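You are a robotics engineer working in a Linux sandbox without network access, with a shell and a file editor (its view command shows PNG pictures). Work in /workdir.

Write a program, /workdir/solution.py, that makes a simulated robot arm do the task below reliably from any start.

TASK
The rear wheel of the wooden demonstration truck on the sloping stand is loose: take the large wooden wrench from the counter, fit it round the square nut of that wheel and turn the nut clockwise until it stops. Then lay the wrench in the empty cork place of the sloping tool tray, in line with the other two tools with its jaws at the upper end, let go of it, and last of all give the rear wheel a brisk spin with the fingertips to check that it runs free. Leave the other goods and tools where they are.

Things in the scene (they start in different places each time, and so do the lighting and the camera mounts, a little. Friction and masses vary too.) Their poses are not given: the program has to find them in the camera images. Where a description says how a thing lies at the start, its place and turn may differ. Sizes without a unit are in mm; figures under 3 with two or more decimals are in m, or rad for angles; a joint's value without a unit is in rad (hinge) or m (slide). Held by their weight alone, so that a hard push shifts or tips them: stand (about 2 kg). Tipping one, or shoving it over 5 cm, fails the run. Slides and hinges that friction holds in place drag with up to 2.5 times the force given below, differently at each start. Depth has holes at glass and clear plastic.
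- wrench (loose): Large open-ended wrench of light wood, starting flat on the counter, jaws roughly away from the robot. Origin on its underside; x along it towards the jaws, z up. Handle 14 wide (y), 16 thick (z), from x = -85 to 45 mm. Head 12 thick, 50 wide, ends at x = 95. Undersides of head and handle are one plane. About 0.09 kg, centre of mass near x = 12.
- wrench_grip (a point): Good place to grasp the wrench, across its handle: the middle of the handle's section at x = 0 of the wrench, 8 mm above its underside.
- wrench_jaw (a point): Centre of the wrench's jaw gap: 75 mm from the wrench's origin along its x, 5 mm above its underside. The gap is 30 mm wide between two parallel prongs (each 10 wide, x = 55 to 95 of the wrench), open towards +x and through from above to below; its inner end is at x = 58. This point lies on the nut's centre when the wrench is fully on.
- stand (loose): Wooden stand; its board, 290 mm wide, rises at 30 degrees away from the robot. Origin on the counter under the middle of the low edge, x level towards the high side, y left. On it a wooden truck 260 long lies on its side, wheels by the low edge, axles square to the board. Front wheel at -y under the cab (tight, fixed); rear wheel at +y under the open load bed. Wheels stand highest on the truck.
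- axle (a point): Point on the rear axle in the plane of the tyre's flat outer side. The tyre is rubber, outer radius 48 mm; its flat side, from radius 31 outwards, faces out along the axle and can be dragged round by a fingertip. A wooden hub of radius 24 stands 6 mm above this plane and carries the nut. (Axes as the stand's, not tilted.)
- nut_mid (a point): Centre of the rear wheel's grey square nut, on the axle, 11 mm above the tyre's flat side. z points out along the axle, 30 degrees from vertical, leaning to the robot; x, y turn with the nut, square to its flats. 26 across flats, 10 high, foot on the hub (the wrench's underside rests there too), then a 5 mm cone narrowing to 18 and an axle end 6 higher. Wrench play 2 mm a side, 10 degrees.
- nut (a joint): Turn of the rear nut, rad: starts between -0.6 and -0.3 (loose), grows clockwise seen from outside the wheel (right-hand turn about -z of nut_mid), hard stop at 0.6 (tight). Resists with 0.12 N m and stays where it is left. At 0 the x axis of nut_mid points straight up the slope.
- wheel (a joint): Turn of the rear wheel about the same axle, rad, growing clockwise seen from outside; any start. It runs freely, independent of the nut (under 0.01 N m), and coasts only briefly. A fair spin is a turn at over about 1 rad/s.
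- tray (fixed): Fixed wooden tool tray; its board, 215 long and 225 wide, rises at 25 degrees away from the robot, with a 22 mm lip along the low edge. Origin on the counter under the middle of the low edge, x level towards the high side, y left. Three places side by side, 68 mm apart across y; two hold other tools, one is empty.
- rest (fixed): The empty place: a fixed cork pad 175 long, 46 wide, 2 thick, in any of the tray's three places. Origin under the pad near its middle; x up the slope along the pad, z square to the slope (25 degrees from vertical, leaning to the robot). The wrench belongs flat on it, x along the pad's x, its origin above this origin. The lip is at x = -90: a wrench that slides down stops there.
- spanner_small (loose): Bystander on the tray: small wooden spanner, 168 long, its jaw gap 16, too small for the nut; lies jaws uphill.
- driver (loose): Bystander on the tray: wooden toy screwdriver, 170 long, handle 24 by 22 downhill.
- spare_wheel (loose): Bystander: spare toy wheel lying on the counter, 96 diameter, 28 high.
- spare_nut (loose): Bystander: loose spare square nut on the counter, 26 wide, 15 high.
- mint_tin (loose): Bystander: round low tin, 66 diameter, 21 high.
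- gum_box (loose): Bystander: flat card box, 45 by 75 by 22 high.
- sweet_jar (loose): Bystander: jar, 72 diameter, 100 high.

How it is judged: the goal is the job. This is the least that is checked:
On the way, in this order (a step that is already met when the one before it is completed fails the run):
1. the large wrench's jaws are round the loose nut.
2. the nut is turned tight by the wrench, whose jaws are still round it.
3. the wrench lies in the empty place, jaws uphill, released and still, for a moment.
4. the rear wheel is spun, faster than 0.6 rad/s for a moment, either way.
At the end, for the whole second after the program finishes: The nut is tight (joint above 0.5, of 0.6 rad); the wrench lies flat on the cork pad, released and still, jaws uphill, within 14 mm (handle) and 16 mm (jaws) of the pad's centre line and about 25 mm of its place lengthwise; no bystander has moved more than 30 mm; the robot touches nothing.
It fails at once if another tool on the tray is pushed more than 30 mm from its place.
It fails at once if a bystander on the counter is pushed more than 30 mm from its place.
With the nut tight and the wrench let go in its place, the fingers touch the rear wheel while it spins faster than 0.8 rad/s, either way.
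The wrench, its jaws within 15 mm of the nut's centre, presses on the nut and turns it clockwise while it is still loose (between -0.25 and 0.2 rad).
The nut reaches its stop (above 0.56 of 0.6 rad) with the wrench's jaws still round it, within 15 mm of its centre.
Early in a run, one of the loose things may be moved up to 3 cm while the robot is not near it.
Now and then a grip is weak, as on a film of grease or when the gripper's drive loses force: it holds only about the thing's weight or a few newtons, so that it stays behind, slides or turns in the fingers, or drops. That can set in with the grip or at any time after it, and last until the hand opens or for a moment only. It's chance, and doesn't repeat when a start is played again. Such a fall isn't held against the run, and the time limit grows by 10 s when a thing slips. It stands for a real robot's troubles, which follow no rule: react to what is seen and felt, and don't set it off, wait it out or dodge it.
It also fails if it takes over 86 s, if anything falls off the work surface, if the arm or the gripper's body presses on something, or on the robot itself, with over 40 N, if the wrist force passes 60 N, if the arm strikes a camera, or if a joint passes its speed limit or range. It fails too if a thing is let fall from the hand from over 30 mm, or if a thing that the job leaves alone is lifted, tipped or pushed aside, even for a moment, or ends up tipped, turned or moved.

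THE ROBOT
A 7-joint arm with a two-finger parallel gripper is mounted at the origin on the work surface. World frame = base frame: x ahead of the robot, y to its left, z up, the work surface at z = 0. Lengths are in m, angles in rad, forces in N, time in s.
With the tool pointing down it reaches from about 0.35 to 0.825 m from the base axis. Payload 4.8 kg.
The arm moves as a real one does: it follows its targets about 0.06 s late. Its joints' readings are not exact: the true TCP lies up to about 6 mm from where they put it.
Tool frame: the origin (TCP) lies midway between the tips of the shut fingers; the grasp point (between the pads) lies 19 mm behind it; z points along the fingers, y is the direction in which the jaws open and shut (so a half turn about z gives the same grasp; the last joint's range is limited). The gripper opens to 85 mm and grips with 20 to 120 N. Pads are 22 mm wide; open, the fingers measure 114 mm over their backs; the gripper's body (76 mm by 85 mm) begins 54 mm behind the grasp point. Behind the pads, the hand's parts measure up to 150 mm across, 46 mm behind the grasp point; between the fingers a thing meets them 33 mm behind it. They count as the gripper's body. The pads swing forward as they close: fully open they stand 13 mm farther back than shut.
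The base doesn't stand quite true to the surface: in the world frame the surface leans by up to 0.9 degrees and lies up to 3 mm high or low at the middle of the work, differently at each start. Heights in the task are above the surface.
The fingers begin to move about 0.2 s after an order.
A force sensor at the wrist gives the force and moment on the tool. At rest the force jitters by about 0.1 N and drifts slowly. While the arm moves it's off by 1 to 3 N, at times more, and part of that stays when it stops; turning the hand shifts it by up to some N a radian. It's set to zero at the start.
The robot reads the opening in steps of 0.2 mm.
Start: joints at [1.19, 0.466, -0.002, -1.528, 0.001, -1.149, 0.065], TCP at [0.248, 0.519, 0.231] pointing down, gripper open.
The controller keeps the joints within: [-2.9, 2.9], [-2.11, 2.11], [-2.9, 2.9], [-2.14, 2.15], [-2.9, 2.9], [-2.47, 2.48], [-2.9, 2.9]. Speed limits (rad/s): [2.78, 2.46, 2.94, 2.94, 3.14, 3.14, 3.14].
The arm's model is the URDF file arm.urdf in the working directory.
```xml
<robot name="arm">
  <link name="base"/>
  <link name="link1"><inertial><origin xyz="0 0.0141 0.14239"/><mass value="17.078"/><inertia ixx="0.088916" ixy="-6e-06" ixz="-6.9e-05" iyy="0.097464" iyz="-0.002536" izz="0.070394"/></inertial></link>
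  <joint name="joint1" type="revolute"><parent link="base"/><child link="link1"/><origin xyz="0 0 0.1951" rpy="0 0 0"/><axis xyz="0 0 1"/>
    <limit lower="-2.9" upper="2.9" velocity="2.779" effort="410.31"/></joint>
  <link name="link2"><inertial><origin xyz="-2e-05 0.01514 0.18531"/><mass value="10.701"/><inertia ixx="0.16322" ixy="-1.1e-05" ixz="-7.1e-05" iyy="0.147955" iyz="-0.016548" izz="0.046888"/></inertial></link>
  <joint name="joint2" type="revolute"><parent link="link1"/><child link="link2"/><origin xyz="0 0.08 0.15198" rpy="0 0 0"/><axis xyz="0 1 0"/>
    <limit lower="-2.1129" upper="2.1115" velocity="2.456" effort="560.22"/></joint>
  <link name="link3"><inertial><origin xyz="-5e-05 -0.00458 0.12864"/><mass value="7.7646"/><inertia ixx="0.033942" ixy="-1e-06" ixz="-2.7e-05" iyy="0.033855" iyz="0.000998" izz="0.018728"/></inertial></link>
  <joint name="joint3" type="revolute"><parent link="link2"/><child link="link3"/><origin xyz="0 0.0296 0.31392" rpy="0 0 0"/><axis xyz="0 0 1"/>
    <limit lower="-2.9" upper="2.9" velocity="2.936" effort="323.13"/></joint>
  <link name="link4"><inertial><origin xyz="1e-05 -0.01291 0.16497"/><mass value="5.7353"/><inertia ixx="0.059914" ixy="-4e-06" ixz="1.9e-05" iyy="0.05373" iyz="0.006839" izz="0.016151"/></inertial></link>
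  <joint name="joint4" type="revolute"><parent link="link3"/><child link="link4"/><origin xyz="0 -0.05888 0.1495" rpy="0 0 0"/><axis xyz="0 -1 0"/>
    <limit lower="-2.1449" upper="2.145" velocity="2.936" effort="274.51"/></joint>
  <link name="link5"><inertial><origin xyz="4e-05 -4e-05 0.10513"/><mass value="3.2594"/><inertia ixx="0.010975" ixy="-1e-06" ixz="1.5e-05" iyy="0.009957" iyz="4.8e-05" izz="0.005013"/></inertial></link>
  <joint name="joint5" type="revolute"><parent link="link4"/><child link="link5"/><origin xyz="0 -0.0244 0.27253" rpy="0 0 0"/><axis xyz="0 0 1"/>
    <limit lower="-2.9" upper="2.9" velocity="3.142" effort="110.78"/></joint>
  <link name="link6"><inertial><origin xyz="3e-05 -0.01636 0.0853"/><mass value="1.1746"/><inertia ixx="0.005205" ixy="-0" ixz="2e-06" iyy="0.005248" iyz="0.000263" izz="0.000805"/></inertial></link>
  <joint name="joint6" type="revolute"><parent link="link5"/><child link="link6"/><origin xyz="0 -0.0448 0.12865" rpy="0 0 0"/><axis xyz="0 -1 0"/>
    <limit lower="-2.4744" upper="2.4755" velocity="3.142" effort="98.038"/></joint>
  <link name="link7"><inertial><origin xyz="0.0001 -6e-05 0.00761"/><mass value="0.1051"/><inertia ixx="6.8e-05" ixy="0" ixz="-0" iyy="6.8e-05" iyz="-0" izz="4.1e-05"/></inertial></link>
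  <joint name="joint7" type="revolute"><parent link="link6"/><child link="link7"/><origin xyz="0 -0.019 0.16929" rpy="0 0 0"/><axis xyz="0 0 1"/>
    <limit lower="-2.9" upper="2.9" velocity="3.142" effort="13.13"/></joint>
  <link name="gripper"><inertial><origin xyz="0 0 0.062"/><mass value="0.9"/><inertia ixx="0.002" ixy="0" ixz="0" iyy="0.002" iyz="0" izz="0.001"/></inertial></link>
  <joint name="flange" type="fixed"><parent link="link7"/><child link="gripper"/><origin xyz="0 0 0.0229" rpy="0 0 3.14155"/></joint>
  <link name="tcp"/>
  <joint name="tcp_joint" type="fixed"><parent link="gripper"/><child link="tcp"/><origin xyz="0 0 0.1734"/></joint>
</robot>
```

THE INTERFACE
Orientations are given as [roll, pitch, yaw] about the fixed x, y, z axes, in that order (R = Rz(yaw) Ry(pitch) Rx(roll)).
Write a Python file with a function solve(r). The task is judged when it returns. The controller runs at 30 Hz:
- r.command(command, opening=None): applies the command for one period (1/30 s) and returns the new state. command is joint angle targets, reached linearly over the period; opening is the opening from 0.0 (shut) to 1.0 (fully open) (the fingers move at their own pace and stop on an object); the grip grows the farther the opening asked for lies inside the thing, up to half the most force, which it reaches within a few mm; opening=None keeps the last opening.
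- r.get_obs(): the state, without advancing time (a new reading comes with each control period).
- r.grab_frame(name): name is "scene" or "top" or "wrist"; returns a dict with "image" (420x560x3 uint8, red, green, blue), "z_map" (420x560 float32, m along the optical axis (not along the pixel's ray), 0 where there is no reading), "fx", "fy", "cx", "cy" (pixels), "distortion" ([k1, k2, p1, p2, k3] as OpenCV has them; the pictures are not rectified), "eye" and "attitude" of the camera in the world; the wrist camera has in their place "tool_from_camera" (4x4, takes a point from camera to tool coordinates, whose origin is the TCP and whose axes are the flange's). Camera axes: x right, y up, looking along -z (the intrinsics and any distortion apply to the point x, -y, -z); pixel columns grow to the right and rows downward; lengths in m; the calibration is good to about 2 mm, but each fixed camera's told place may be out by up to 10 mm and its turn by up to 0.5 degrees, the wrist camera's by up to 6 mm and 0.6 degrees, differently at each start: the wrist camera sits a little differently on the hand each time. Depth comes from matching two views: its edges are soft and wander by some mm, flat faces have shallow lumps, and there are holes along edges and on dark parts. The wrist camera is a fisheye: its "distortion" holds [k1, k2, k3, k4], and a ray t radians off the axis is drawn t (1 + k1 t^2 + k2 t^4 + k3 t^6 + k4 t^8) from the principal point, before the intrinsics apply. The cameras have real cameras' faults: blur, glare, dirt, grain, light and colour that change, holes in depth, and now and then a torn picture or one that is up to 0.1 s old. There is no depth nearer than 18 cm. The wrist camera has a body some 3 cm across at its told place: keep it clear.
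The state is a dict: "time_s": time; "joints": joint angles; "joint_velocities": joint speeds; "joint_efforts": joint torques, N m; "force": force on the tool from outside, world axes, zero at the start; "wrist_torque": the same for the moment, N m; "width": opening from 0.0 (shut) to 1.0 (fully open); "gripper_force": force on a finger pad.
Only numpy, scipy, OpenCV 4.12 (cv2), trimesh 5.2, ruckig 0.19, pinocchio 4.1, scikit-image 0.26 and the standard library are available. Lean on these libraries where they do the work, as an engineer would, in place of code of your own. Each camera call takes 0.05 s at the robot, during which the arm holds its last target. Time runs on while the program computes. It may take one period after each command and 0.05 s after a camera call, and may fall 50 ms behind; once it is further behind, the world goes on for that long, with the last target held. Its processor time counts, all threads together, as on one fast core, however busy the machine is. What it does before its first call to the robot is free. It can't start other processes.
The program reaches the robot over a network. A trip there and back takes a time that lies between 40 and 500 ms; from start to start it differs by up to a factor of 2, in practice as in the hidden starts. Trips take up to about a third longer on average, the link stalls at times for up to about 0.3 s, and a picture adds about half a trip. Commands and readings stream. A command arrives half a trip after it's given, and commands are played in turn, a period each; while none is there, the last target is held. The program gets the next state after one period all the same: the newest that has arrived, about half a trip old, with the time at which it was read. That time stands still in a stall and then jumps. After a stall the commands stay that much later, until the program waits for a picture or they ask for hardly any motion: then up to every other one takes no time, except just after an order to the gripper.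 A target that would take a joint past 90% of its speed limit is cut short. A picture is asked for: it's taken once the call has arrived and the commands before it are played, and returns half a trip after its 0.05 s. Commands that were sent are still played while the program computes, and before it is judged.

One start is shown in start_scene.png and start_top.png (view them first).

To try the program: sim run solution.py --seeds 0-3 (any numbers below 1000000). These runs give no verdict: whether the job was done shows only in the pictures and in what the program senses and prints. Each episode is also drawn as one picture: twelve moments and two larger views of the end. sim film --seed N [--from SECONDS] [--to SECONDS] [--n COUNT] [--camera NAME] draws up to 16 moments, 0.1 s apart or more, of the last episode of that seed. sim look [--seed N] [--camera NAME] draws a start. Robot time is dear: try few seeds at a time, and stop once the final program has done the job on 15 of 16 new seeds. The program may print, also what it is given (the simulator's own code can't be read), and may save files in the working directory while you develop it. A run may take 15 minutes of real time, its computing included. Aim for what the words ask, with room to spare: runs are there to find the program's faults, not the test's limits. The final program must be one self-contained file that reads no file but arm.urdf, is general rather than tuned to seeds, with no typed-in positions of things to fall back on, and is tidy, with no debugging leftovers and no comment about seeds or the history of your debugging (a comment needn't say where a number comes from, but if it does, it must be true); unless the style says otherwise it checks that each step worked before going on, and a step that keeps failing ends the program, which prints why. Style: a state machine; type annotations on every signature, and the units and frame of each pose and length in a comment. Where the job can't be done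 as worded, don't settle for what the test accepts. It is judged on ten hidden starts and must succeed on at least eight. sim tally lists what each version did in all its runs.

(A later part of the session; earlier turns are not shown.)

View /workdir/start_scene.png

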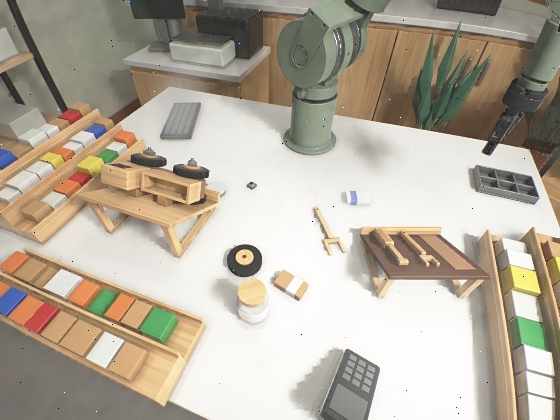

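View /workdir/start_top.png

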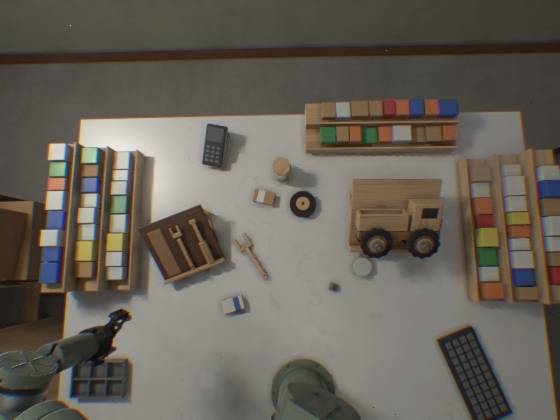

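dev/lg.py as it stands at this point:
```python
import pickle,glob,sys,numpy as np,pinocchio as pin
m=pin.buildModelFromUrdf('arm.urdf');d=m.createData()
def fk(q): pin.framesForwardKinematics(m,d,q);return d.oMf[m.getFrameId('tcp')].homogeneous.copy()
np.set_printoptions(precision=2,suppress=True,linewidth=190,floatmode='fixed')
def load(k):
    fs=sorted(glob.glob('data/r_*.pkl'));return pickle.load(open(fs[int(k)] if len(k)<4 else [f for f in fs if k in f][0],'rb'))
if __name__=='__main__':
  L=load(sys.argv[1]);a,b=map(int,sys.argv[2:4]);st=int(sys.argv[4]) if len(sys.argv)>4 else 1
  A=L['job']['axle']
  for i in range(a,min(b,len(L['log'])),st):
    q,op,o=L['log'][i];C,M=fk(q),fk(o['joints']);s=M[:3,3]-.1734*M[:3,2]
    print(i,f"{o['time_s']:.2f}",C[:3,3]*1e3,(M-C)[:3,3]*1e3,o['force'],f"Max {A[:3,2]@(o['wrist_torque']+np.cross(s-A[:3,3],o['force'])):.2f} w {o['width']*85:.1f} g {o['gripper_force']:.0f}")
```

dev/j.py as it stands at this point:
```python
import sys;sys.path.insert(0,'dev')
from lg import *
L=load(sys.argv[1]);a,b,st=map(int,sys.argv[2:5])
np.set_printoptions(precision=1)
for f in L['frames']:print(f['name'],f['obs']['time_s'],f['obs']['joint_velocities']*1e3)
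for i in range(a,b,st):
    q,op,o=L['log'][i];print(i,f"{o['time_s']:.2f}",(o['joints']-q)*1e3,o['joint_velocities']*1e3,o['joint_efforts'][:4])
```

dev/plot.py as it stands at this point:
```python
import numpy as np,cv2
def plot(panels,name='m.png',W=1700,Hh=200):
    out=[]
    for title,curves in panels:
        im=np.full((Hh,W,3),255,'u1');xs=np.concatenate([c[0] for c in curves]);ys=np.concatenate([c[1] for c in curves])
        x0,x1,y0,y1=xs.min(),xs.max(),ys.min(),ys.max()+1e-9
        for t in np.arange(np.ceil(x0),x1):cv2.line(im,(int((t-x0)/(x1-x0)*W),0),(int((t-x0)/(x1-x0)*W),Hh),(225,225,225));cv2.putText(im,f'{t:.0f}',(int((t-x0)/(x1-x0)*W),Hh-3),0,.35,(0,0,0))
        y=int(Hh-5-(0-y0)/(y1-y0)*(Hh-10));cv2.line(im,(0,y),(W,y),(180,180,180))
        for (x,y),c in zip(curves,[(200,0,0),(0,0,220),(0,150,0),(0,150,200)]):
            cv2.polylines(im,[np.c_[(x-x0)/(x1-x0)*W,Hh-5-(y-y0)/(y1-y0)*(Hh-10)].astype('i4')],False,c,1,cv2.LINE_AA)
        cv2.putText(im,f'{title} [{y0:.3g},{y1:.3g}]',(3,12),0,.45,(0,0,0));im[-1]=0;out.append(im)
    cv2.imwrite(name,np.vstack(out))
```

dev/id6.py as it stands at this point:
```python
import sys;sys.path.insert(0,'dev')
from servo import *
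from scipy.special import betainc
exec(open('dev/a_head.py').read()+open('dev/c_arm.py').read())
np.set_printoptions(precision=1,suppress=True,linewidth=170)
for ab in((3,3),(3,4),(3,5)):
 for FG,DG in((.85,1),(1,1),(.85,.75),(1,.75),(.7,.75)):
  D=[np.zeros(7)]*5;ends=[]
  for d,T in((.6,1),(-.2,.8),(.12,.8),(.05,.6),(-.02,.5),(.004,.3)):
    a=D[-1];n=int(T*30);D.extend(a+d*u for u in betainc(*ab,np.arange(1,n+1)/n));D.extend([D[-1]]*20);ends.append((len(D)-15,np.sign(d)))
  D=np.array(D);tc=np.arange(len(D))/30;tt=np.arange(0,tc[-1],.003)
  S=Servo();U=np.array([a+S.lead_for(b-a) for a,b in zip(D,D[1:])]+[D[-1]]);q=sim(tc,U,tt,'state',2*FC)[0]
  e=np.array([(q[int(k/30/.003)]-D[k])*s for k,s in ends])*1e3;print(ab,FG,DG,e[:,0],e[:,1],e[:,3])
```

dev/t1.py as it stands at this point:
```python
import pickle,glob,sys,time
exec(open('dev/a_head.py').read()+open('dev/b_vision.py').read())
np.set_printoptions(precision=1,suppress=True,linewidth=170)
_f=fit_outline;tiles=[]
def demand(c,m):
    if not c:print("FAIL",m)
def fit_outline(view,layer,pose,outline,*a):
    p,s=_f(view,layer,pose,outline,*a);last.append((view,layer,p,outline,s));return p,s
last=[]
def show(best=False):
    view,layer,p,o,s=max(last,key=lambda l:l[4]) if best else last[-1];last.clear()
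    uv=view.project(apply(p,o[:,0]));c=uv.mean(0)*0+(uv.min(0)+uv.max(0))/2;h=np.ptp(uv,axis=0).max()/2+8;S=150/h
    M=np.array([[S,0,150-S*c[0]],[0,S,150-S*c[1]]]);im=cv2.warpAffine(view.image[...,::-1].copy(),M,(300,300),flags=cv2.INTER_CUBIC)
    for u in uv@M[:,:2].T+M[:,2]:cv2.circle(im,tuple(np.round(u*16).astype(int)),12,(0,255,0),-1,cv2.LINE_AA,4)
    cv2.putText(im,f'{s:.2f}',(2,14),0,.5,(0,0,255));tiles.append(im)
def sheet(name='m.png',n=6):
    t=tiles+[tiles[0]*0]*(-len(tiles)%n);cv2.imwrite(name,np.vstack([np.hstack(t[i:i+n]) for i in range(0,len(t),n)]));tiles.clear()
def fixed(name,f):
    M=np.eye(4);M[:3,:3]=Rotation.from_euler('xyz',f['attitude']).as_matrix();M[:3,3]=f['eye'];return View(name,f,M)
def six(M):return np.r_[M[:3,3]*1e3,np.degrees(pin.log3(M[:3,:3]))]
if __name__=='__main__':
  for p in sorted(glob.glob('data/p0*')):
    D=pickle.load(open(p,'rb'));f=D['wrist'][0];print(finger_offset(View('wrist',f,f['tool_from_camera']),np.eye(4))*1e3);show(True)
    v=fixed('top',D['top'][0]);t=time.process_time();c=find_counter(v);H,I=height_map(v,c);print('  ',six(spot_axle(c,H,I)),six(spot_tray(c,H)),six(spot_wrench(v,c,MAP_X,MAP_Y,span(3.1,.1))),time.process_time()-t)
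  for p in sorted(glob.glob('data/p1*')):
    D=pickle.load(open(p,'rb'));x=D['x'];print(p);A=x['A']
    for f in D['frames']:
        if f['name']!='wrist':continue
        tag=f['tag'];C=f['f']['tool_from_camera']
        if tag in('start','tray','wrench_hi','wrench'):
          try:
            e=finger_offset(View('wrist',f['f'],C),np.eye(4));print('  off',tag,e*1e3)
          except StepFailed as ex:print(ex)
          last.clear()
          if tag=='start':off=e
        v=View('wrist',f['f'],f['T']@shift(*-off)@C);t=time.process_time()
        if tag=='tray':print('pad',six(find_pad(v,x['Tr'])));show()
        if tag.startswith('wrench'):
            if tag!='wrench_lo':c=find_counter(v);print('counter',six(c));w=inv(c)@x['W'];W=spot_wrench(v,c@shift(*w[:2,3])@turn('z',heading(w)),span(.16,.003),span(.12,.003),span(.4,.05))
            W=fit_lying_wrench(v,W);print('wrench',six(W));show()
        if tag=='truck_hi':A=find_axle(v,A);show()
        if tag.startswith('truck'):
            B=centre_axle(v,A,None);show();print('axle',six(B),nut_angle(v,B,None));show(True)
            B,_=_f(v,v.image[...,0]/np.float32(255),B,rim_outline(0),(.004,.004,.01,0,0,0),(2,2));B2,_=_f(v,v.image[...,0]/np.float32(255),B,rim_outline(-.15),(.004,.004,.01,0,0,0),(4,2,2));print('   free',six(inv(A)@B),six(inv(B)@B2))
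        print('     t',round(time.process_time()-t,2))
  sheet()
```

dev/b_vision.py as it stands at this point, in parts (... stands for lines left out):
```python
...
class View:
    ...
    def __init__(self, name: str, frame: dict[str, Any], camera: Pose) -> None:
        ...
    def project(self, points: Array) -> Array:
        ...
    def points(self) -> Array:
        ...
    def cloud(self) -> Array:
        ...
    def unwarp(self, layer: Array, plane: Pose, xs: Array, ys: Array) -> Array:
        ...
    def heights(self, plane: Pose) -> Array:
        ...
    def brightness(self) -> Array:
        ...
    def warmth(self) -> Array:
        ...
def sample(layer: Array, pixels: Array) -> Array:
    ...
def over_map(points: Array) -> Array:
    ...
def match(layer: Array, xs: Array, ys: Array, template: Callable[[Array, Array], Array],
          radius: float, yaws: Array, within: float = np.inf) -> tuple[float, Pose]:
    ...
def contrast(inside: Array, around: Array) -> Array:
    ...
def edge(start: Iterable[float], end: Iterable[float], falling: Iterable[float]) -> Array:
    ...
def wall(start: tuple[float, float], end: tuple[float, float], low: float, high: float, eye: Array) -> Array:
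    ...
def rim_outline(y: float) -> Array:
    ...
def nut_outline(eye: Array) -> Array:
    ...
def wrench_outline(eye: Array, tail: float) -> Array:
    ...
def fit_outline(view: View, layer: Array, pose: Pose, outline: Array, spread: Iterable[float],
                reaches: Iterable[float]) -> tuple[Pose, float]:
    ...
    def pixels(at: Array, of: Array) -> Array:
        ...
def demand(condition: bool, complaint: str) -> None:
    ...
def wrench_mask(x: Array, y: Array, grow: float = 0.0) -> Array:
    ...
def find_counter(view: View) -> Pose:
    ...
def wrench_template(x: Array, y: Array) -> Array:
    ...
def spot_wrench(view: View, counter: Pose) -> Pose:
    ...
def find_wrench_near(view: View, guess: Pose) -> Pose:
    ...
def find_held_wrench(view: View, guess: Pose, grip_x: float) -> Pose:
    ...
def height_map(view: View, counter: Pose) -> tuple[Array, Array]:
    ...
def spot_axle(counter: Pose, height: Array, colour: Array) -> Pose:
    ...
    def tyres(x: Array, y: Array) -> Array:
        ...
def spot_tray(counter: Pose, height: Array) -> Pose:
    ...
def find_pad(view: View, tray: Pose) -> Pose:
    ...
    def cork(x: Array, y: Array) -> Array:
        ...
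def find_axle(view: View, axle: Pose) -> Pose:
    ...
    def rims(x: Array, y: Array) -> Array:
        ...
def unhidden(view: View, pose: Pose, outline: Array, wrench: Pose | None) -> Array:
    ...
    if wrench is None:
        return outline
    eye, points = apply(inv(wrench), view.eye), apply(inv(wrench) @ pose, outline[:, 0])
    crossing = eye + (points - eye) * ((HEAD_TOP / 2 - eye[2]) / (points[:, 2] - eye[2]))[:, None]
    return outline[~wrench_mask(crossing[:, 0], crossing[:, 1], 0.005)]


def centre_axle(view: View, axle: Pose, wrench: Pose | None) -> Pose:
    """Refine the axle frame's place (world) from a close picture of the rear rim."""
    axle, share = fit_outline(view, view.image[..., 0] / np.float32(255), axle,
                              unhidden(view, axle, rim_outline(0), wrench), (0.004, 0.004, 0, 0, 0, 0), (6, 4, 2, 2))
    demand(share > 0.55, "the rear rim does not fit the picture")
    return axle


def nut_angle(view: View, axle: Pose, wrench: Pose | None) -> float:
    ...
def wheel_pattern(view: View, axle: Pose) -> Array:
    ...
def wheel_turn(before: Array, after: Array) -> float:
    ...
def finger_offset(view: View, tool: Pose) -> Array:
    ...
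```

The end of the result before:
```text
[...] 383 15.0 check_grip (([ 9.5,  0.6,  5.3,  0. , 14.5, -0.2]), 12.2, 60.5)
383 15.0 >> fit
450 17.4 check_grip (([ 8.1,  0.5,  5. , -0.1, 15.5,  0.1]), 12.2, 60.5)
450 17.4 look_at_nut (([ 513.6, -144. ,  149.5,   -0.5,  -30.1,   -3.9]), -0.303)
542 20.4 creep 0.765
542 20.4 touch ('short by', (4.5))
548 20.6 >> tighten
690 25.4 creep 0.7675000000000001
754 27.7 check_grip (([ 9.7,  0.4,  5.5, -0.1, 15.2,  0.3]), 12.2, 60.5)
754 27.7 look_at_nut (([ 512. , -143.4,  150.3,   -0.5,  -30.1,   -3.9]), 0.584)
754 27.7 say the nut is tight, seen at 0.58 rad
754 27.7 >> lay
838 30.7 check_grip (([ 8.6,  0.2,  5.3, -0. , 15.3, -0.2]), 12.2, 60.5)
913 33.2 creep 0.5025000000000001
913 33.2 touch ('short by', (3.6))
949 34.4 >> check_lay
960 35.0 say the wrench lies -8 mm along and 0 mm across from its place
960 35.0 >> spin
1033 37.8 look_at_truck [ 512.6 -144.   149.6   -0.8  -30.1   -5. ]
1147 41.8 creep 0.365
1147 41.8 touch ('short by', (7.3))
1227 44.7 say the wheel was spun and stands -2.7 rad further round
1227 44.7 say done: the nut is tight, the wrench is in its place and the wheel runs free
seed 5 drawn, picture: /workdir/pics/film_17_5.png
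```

```bash
cd /workdir; python3 dev/lg.py 878.8 258 300 2; echo;  python3 dev/lg.py 819.8 1056 1100 2; echo; python3 dev/lg.py 819.8 478 650 6;  python3 dev/j.py 819.8 478 650 12 | tail -15
```

```text
258 10.18 [596.46   5.59   6.79] [0.09 0.10 0.56] [0.19 0.45 0.27] Max -0.08 w 31.9 g 0
260 10.23 [596.46   5.59   6.59] [-0.00  0.05  0.63] [0.28 1.01 0.11] Max 0.00 w 31.9 g 0
262 10.30 [596.46   5.59   6.39] [-0.11  0.01  0.65] [0.11 0.58 0.12] Max -0.01 w 31.9 g 0
264 10.38 [596.46   5.59   6.19] [-0.22 -0.05  0.67] [0.12 0.43 0.21] Max -0.04 w 31.9 g 0
266 10.45 [596.47   5.59   6.19] [-0.07  0.04  0.43] [-3.84 -1.59  7.82] Max -0.05 w 31.9 g 4
268 10.52 [596.53   5.61   7.39] [-0.16  0.03 -0.84] [-2.88 -1.16 11.23] Max -0.83 w 31.9 g 5
270 10.58 [596.58   5.62   8.59] [-0.23  0.01 -2.05] [-2.67 -1.13 11.61] Max -0.94 w 31.9 g 6
272 10.62 [596.59   5.62   8.68] [-0.22  0.01 -2.14] [-2.77 -1.20 11.46] Max -0.89 w 31.9 g 6
274 10.72 [596.59   5.62   8.68] [-0.16  0.03 -2.00] [-4.03 -1.96  5.63] Max 0.31 w 31.9 g 3
276 10.78 [596.59   5.62   8.68] [-0.15  0.05 -2.00] [-4.03 -1.91  5.77] Max 0.29 w 31.9 g 3
278 10.84 [596.59   5.62   8.68] [-0.17  0.02 -2.00] [-4.02 -1.85  5.75] Max 0.30 w 31.9 g 3
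280 10.92 [596.59   5.62   8.68] [-0.14  0.03 -2.00] [-3.27 -2.21  7.40] Max -0.10 w 31.5 g 4
282 10.97 [596.59   5.62   8.68] [-0.07 -0.03 -1.86] [ 1.53 -3.64 32.19] Max -5.05 w 24.0 g 16
284 11.04 [596.59   5.62   8.68] [-0.01 -0.02 -1.72] [ 1.02 -0.97 51.86] Max -7.80 w 14.3 g 26

1056 38.98 [ 551.91 -187.84  141.70] [-0.14 -0.06  0.59] [ 0.61 -0.11 -0.05] Max -0.02 w 0.0 g 0
1058 39.05 [ 552.01 -187.85  141.53] [-0.22 -0.08  0.59] [ 0.45 -0.14  0.30] Max -0.01 w 0.0 g 0
1060 39.12 [ 552.12 -187.85  141.36] [-0.26 -0.03  0.60] [-0.09 -0.14  1.03] Max 0.00 w 0.0 g 1
1062 39.19 [ 552.18 -187.85  141.29] [-0.34 -0.05  0.46] [-1.04 -0.58  2.87] Max 0.01 w 0.0 g 2
1064 39.25 [ 552.23 -187.73  141.53] [-0.41 -0.21  0.08] [-2.07 -0.97  5.11] Max 0.02 w 0.0 g 3
1066 39.32 [ 552.29 -187.61  141.76] [-0.48 -0.37 -0.34] [-2.97 -1.51  7.34] Max -0.00 w 0.0 g 4
1068 39.39 [ 552.36 -187.57  141.82] [-0.54 -0.40 -0.39] [-2.90 -1.25  7.38] Max -0.00 w 0.0 g 4
1070 39.46 [ 553.84 -187.06  142.63] [-2.02 -0.89 -1.20] [-2.80 -1.29  7.41] Max -0.00 w 0.0 g 4
1072 39.52 [ 558.26 -185.98  145.08] [-6.44 -1.98 -3.66] [-2.88 -1.35  7.41] Max 0.01 w 0.0 g 4
1074 39.59 [ 565.63 -185.65  149.27] [-13.32  -2.29  -7.61] [-5.54  2.22  7.71] Max -0.00 w -0.0 g 5
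1076 39.66 [ 574.47 -187.70  154.46] [-19.07  -0.35 -11.71] [-3.62  3.11  2.85] Max 0.01 w -0.0 g 2
1078 39.73 [ 581.18 -192.18  161.59] [-20.55   4.38 -16.68] [-2.08  1.32  3.29] Max -0.05 w -0.0 g 2
1080 39.77 [ 582.97 -197.17  171.57] [-17.87   9.64 -24.19] [-4.42  3.32  3.22] Max 0.01 w -0.0 g 3
1082 39.86 [ 584.81 -200.99  175.08] [ -9.39  11.10 -21.14] [ 0.94 -0.28 -1.40] Max -0.00 w -0.0 g 0
1084 39.92 [ 585.63 -202.43  175.70] [ -3.57   8.96 -13.20] [ 1.61 -0.79  1.01] Max -0.08 w 0.0 g 0
1086 39.98 [ 585.53 -202.48  175.96] [-1.56  5.31 -7.45] [0.11 0.41 0.65] Max 0.01 w 0.0 g 0
1088 40.05 [ 583.45 -202.23  179.60] [ 1.50  1.38 -7.96] [0.05 0.19 0.54] Max 0.02 w 0.0 g 0
1090 40.12 [ 579.84 -201.79  185.92] [  5.52  -0.71 -13.13] [ 0.56 -0.71 -0.32] Max -0.04 w 0.0 g 0
1092 40.19 [ 577.76 -201.53  189.56] [  7.30  -0.88 -14.68] [ 0.76 -0.53 -0.98] Max -0.03 w 0.0 g 0
1094 40.26 [ 577.50 -201.47  189.71] [ 6.25 -1.45 -9.00] [0.02 0.50 0.74] Max 0.01 w 0.0 g 0
1096 40.33 [ 574.90 -200.43  188.15] [ 5.68 -2.62 -1.66] [ 0.65  0.32 -0.04] Max 0.01 w 0.0 g 0
1098 40.38 [ 567.95 -197.67  183.98] [10.54 -5.29  5.21] [-0.47 -0.55  0.78] Max -0.02 w 0.0 g 0

478 18.29 [ 509.84 -242.66  130.08] [ 0.93 -0.40 -1.91] [-4.67  1.67  9.18] Max -0.04 w 12.2 g 60
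484 18.49 [ 509.45 -242.62  130.75] [ 1.52 -0.75 -1.06] [ 0.45 -0.09  0.12] Max -0.05 w 12.2 g 59
490 18.68 [ 509.45 -242.62  130.75] [-0.53 -0.91 -1.08] [ 0.36 -0.01 -1.09] Max -0.04 w 12.2 g 59
496 18.89 [ 509.45 -242.62  130.75] [-0.08 -0.10  0.67] [ 0.71 -0.38 -0.78] Max -0.02 w 12.2 g 59
502 19.08 [ 509.29 -241.65  130.56] [ 0.15 -1.04  1.00] [ 0.59 -0.52 -0.91] Max -0.02 w 12.2 g 59
508 19.27 [ 509.02 -239.86  130.31] [-0.27 -1.32  0.40] [-0.64 -0.13 -1.28] Max -0.03 w 12.2 g 59
514 19.48 [ 508.76 -237.78  130.02] [ 0.74 -2.07  0.59] [ 0.08 -0.38 -0.77] Max -0.02 w 12.2 g 59
520 19.68 [ 508.46 -234.47  129.62] [ 0.17 -3.54  0.19] [ 0.01  0.08 -1.20] Max -0.03 w 12.2 g 59
526 19.89 [ 508.27 -228.94  129.12] [ 0.07 -5.41  0.25] [-0.38 -1.21 -0.98] Max 0.02 w 12.2 g 59
532 20.09 [ 508.64 -221.38  128.80] [-0.29 -7.66  0.28] [ 1.79 -3.85 -0.74] Max 0.17 w 12.2 g 59
538 20.28 [ 509.73 -213.80  128.89] [-0.99 -8.06 -0.06] [ 1.03 -3.68  0.05] Max 0.24 w 12.2 g 59
544 20.48 [ 511.54 -206.39  129.40] [-1.75 -7.88 -0.52] [ 0.36 -2.97 -0.04] Max 0.23 w 12.2 g 59
550 20.69 [ 514.03 -199.22  130.33] [-2.35 -7.30 -1.07] [ 2.41 -2.26 -0.44] Max 0.21 w 12.2 g 59
556 20.88 [ 517.19 -192.38  131.65] [-3.19 -7.54 -1.78] [ 2.35 -2.62  1.56] Max 0.24 w 12.2 g 59
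562 21.08 [ 520.97 -185.95  133.35] [-3.70 -6.82 -2.26] [ 2.32 -2.72  2.16] Max 0.25 w 12.2 g 59
568 21.29 [ 525.18 -180.20  135.35] [-3.98 -5.78 -2.32] [ 1.39 -0.47  0.70] Max 0.24 w 12.2 g 59
574 21.49 [ 528.29 -176.62  136.88] [-2.88 -3.67 -1.89] [ 0.56 -1.40  0.32] Max 0.28 w 12.2 g 59
580 21.69 [ 530.28 -174.58  137.87] [-1.99 -2.09 -1.09] [ 3.89 -2.76  0.85] Max 0.25 w 12.2 g 59
586 21.88 [ 531.65 -173.27  138.56] [-3.99 -0.33  0.02] [ 3.46 -2.06 -3.03] Max 0.28 w 12.2 g 59
592 22.09 [ 533.00 -172.04  139.24] [-4.46  0.09  0.50] [ 3.67 -2.18 -2.88] Max 0.26 w 12.2 g 59
598 22.15 [ 534.36 -170.88  139.93] [-5.39 -0.70 -0.04] [ 4.09 -1.92 -3.13] Max 0.27 w 12.2 g 59
604 22.48 [ 535.48 -169.97  140.51] [-5.91 -0.70 -0.43] [ 3.52 -2.20 -0.36] Max 0.29 w 12.2 g 59
610 22.68 [ 536.54 -169.14  141.06] [-5.63 -0.30 -0.19] [ 3.23 -2.07 -0.86] Max 0.27 w 12.2 g 59
616 22.88 [ 537.75 -168.24  141.68] [-5.86 -0.32 -0.09] [ 2.72 -0.65 -2.13] Max 0.36 w 12.2 g 59
622 23.09 [ 538.42 -167.76  142.03] [-5.38  0.04  0.00] [ 0.81 -1.76 -1.47] Max 0.55 w 12.2 g 59
628 23.28 [ 534.25 -170.97  139.88] [-0.19  4.10  2.54] [-0.83 -1.16 -1.16] Max 0.72 w 12.2 g 59
634 23.48 [ 527.29 -177.73  136.38] [ 7.27 11.09  6.27] [ 2.65 -2.31  0.08] Max 0.48 w 12.2 g 59
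640 23.69 [ 524.66 -180.85  135.10] [6.70 9.28 5.16] [-2.95 -1.56 -0.69] Max 0.16 w 12.2 g 59
646 23.89 [ 523.22 -180.69  137.61] [ 1.20  2.23 -0.53] [ 0.22 -0.81 -0.71] Max 0.09 w 12.2 g 59
478 18.29 [-1.3  5.7 -0.5  1.9  5.8 -0.3 -3.2] [-4.2 17.9 -7.7  5.5 13.5  0.9 -3.9] [-19.2 -69.9 -36.2  37.0]
490 18.68 [-0.8  3.6 -0.9  0.8  0.5 -0.3 -0.2] [ 11.3 -19.2  -0.3 -19.6  -1.9  -0.9   2.9] [  20.5 -130.8  -31.7   -4.1]
502 19.08 [  1.2  -2.2  -0.0  -1.3  -1.7   4.7 -12.2] [-0.1 -0.2  0.7  0.2  0.2 -0.1 -0.2] [ -0.5 -58.2 -25.0  20.9]
514 19.48 [  2.4  -0.4  -0.0  -0.9  -2.4   9.0 -26.5] [-13.1   5.0   0.1   6.4  10.4 -40.2 121.3] [-21.8 -51.6 -24.4  38.4]
526 19.89 [  5.9   0.3  -0.0  -3.6  -8.0  22.4 -65.5] [-23.8   1.0  -0.1  14.5  30.8 -90.9 298.9] [-23.7 -54.3 -24.1  40.2]
538 20.28 [  8.6   0.2  -0.0  -3.8 -16.7  30.5 -91.0] [ -44.0    0.5    0.4   21.1   76.4 -152.5  452.5] [-21.5 -53.9 -23.9  39.3]
550 20.69 [  8.3   1.2  -0.0  -2.1 -20.2  25.9 -85.0] [ -43.8    0.5   -1.2   14.4  102.3 -134.6  438.7] [ -21.9 -113.0  -23.7   38.6]
562 21.08 [  8.4   2.6  -0.1  -0.2 -24.4  22.8 -87.4] [ -42.6   -7.7   -0.6    4.7  116.2 -118.2  430.8] [ -22.4 -119.4  -23.6   37.5]
574 21.49 [  5.0   2.2  -0.1   1.1 -16.8  11.7 -54.3] [-32.7  -5.5  -0.7  -0.1 106.3 -78.5 347.8] [ -20.9 -117.6  -23.4    8.8]
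586 21.88 [  2.2  -4.6  -0.0  -6.7  -7.3   4.2 -22.7] [-10.2 -25.5  -0.4 -27.8  40.4 -26.8 133.0] [ -21.9 -111.6  -22.8   -3.9]
598 22.15 [  3.4  -6.0   0.0  -8.2 -11.6   6.2 -35.9] [-10.7  -0.8  -0.5  -2.3  37.5 -19.0 107.9] [ -22.5 -116.6  -22.5   -6.2]
610 22.68 [  2.7  -5.9  -0.1  -9.0 -10.1   4.8 -30.6] [ -9.4  -7.6  -0.6  -2.9  28.3 -16.7  86.4] [ -21.9 -118.3  -21.9   -6.3]
622 23.09 [  2.1  -6.1  -0.0  -9.3  -8.3   3.6 -24.6] [ -7.0   0.7   0.3  -1.4  32.2 -11.5  87.0] [ -22.5 -119.7  -21.4   -5.2]
634 23.48 [-15.2 -10.1  -0.0 -13.7  58.3 -31.7 175.3] [  -0.6    2.4   -0.0    9.7   -2.6   -3.2 -126.1] [ 23.6 -45.4 -20.9  45.4]
646 23.89 [ -8.8   1.6  -0.1  -4.2  21.5 -11.2  32.2] [  30.2    0.1   -0.7    0.4 -118.3   78.5 -381.4] [ 18.0 -57.7 -21.2  38.7]
```

```bash
cd /workdir; cat > dev/w.py <<'E'
import sys;sys.path.insert(0,'dev')
from lg import *
exec(open('dev/a_head.py').read()+open('dev/b_vision.py').read())
from plot import plot
rows=[];P=[]
for k in sys.argv[1:]:
  L=load(k);t0=[t for i,t,m in L['ev'] if m=='>> spin'][0]
  for f in L['fits']:
    if f['who']=='centre_axle' and L['frames'][f['frame']]['obs']['time_s']>t0:
        n=f['frame'];fr=L['frames'];cam=f['cam']@np.diag([1,-1,-1,1.]);X=inv(fk(fr[n]['obs']['joints']))@cam
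        vs=[View('wrist',fr[i]['f'],fk(fr[i]['obs']['joints'])@X) for i in(n,n+1)];g=span(.06,.0005)
        rows.append(np.hstack([np.dstack([v.unwarp(v.image[...,c],f['p'],g,g) for c in(2,1,0)])[::-1,::-1] for v in vs]))
        a,b=[wheel_pattern(v,f['p']) for v in vs];lk=np.array([(np.roll(b,s,axis=1)*a).sum(1) for s in range(180)]);x=np.arange(180)/180*6.28
        P.append((f'{k} {wheel_turn(a,b):.2f}',[(x,l) for l in lk.T]))
plot(P,'m2.png',W=1000,Hh=241);cv2.imwrite('m.png',np.hstack([np.vstack(rows),cv2.imread('m2.png')]))
E
python3 dev/w.py 819.8 833.3 974.0
```

View /workdir/m.png

```text
[ WARN:0@1.758] global loadsave.cpp:1063 imwrite_ Unsupported depth image for selected encoder is fallbacked to CV_8U.
```

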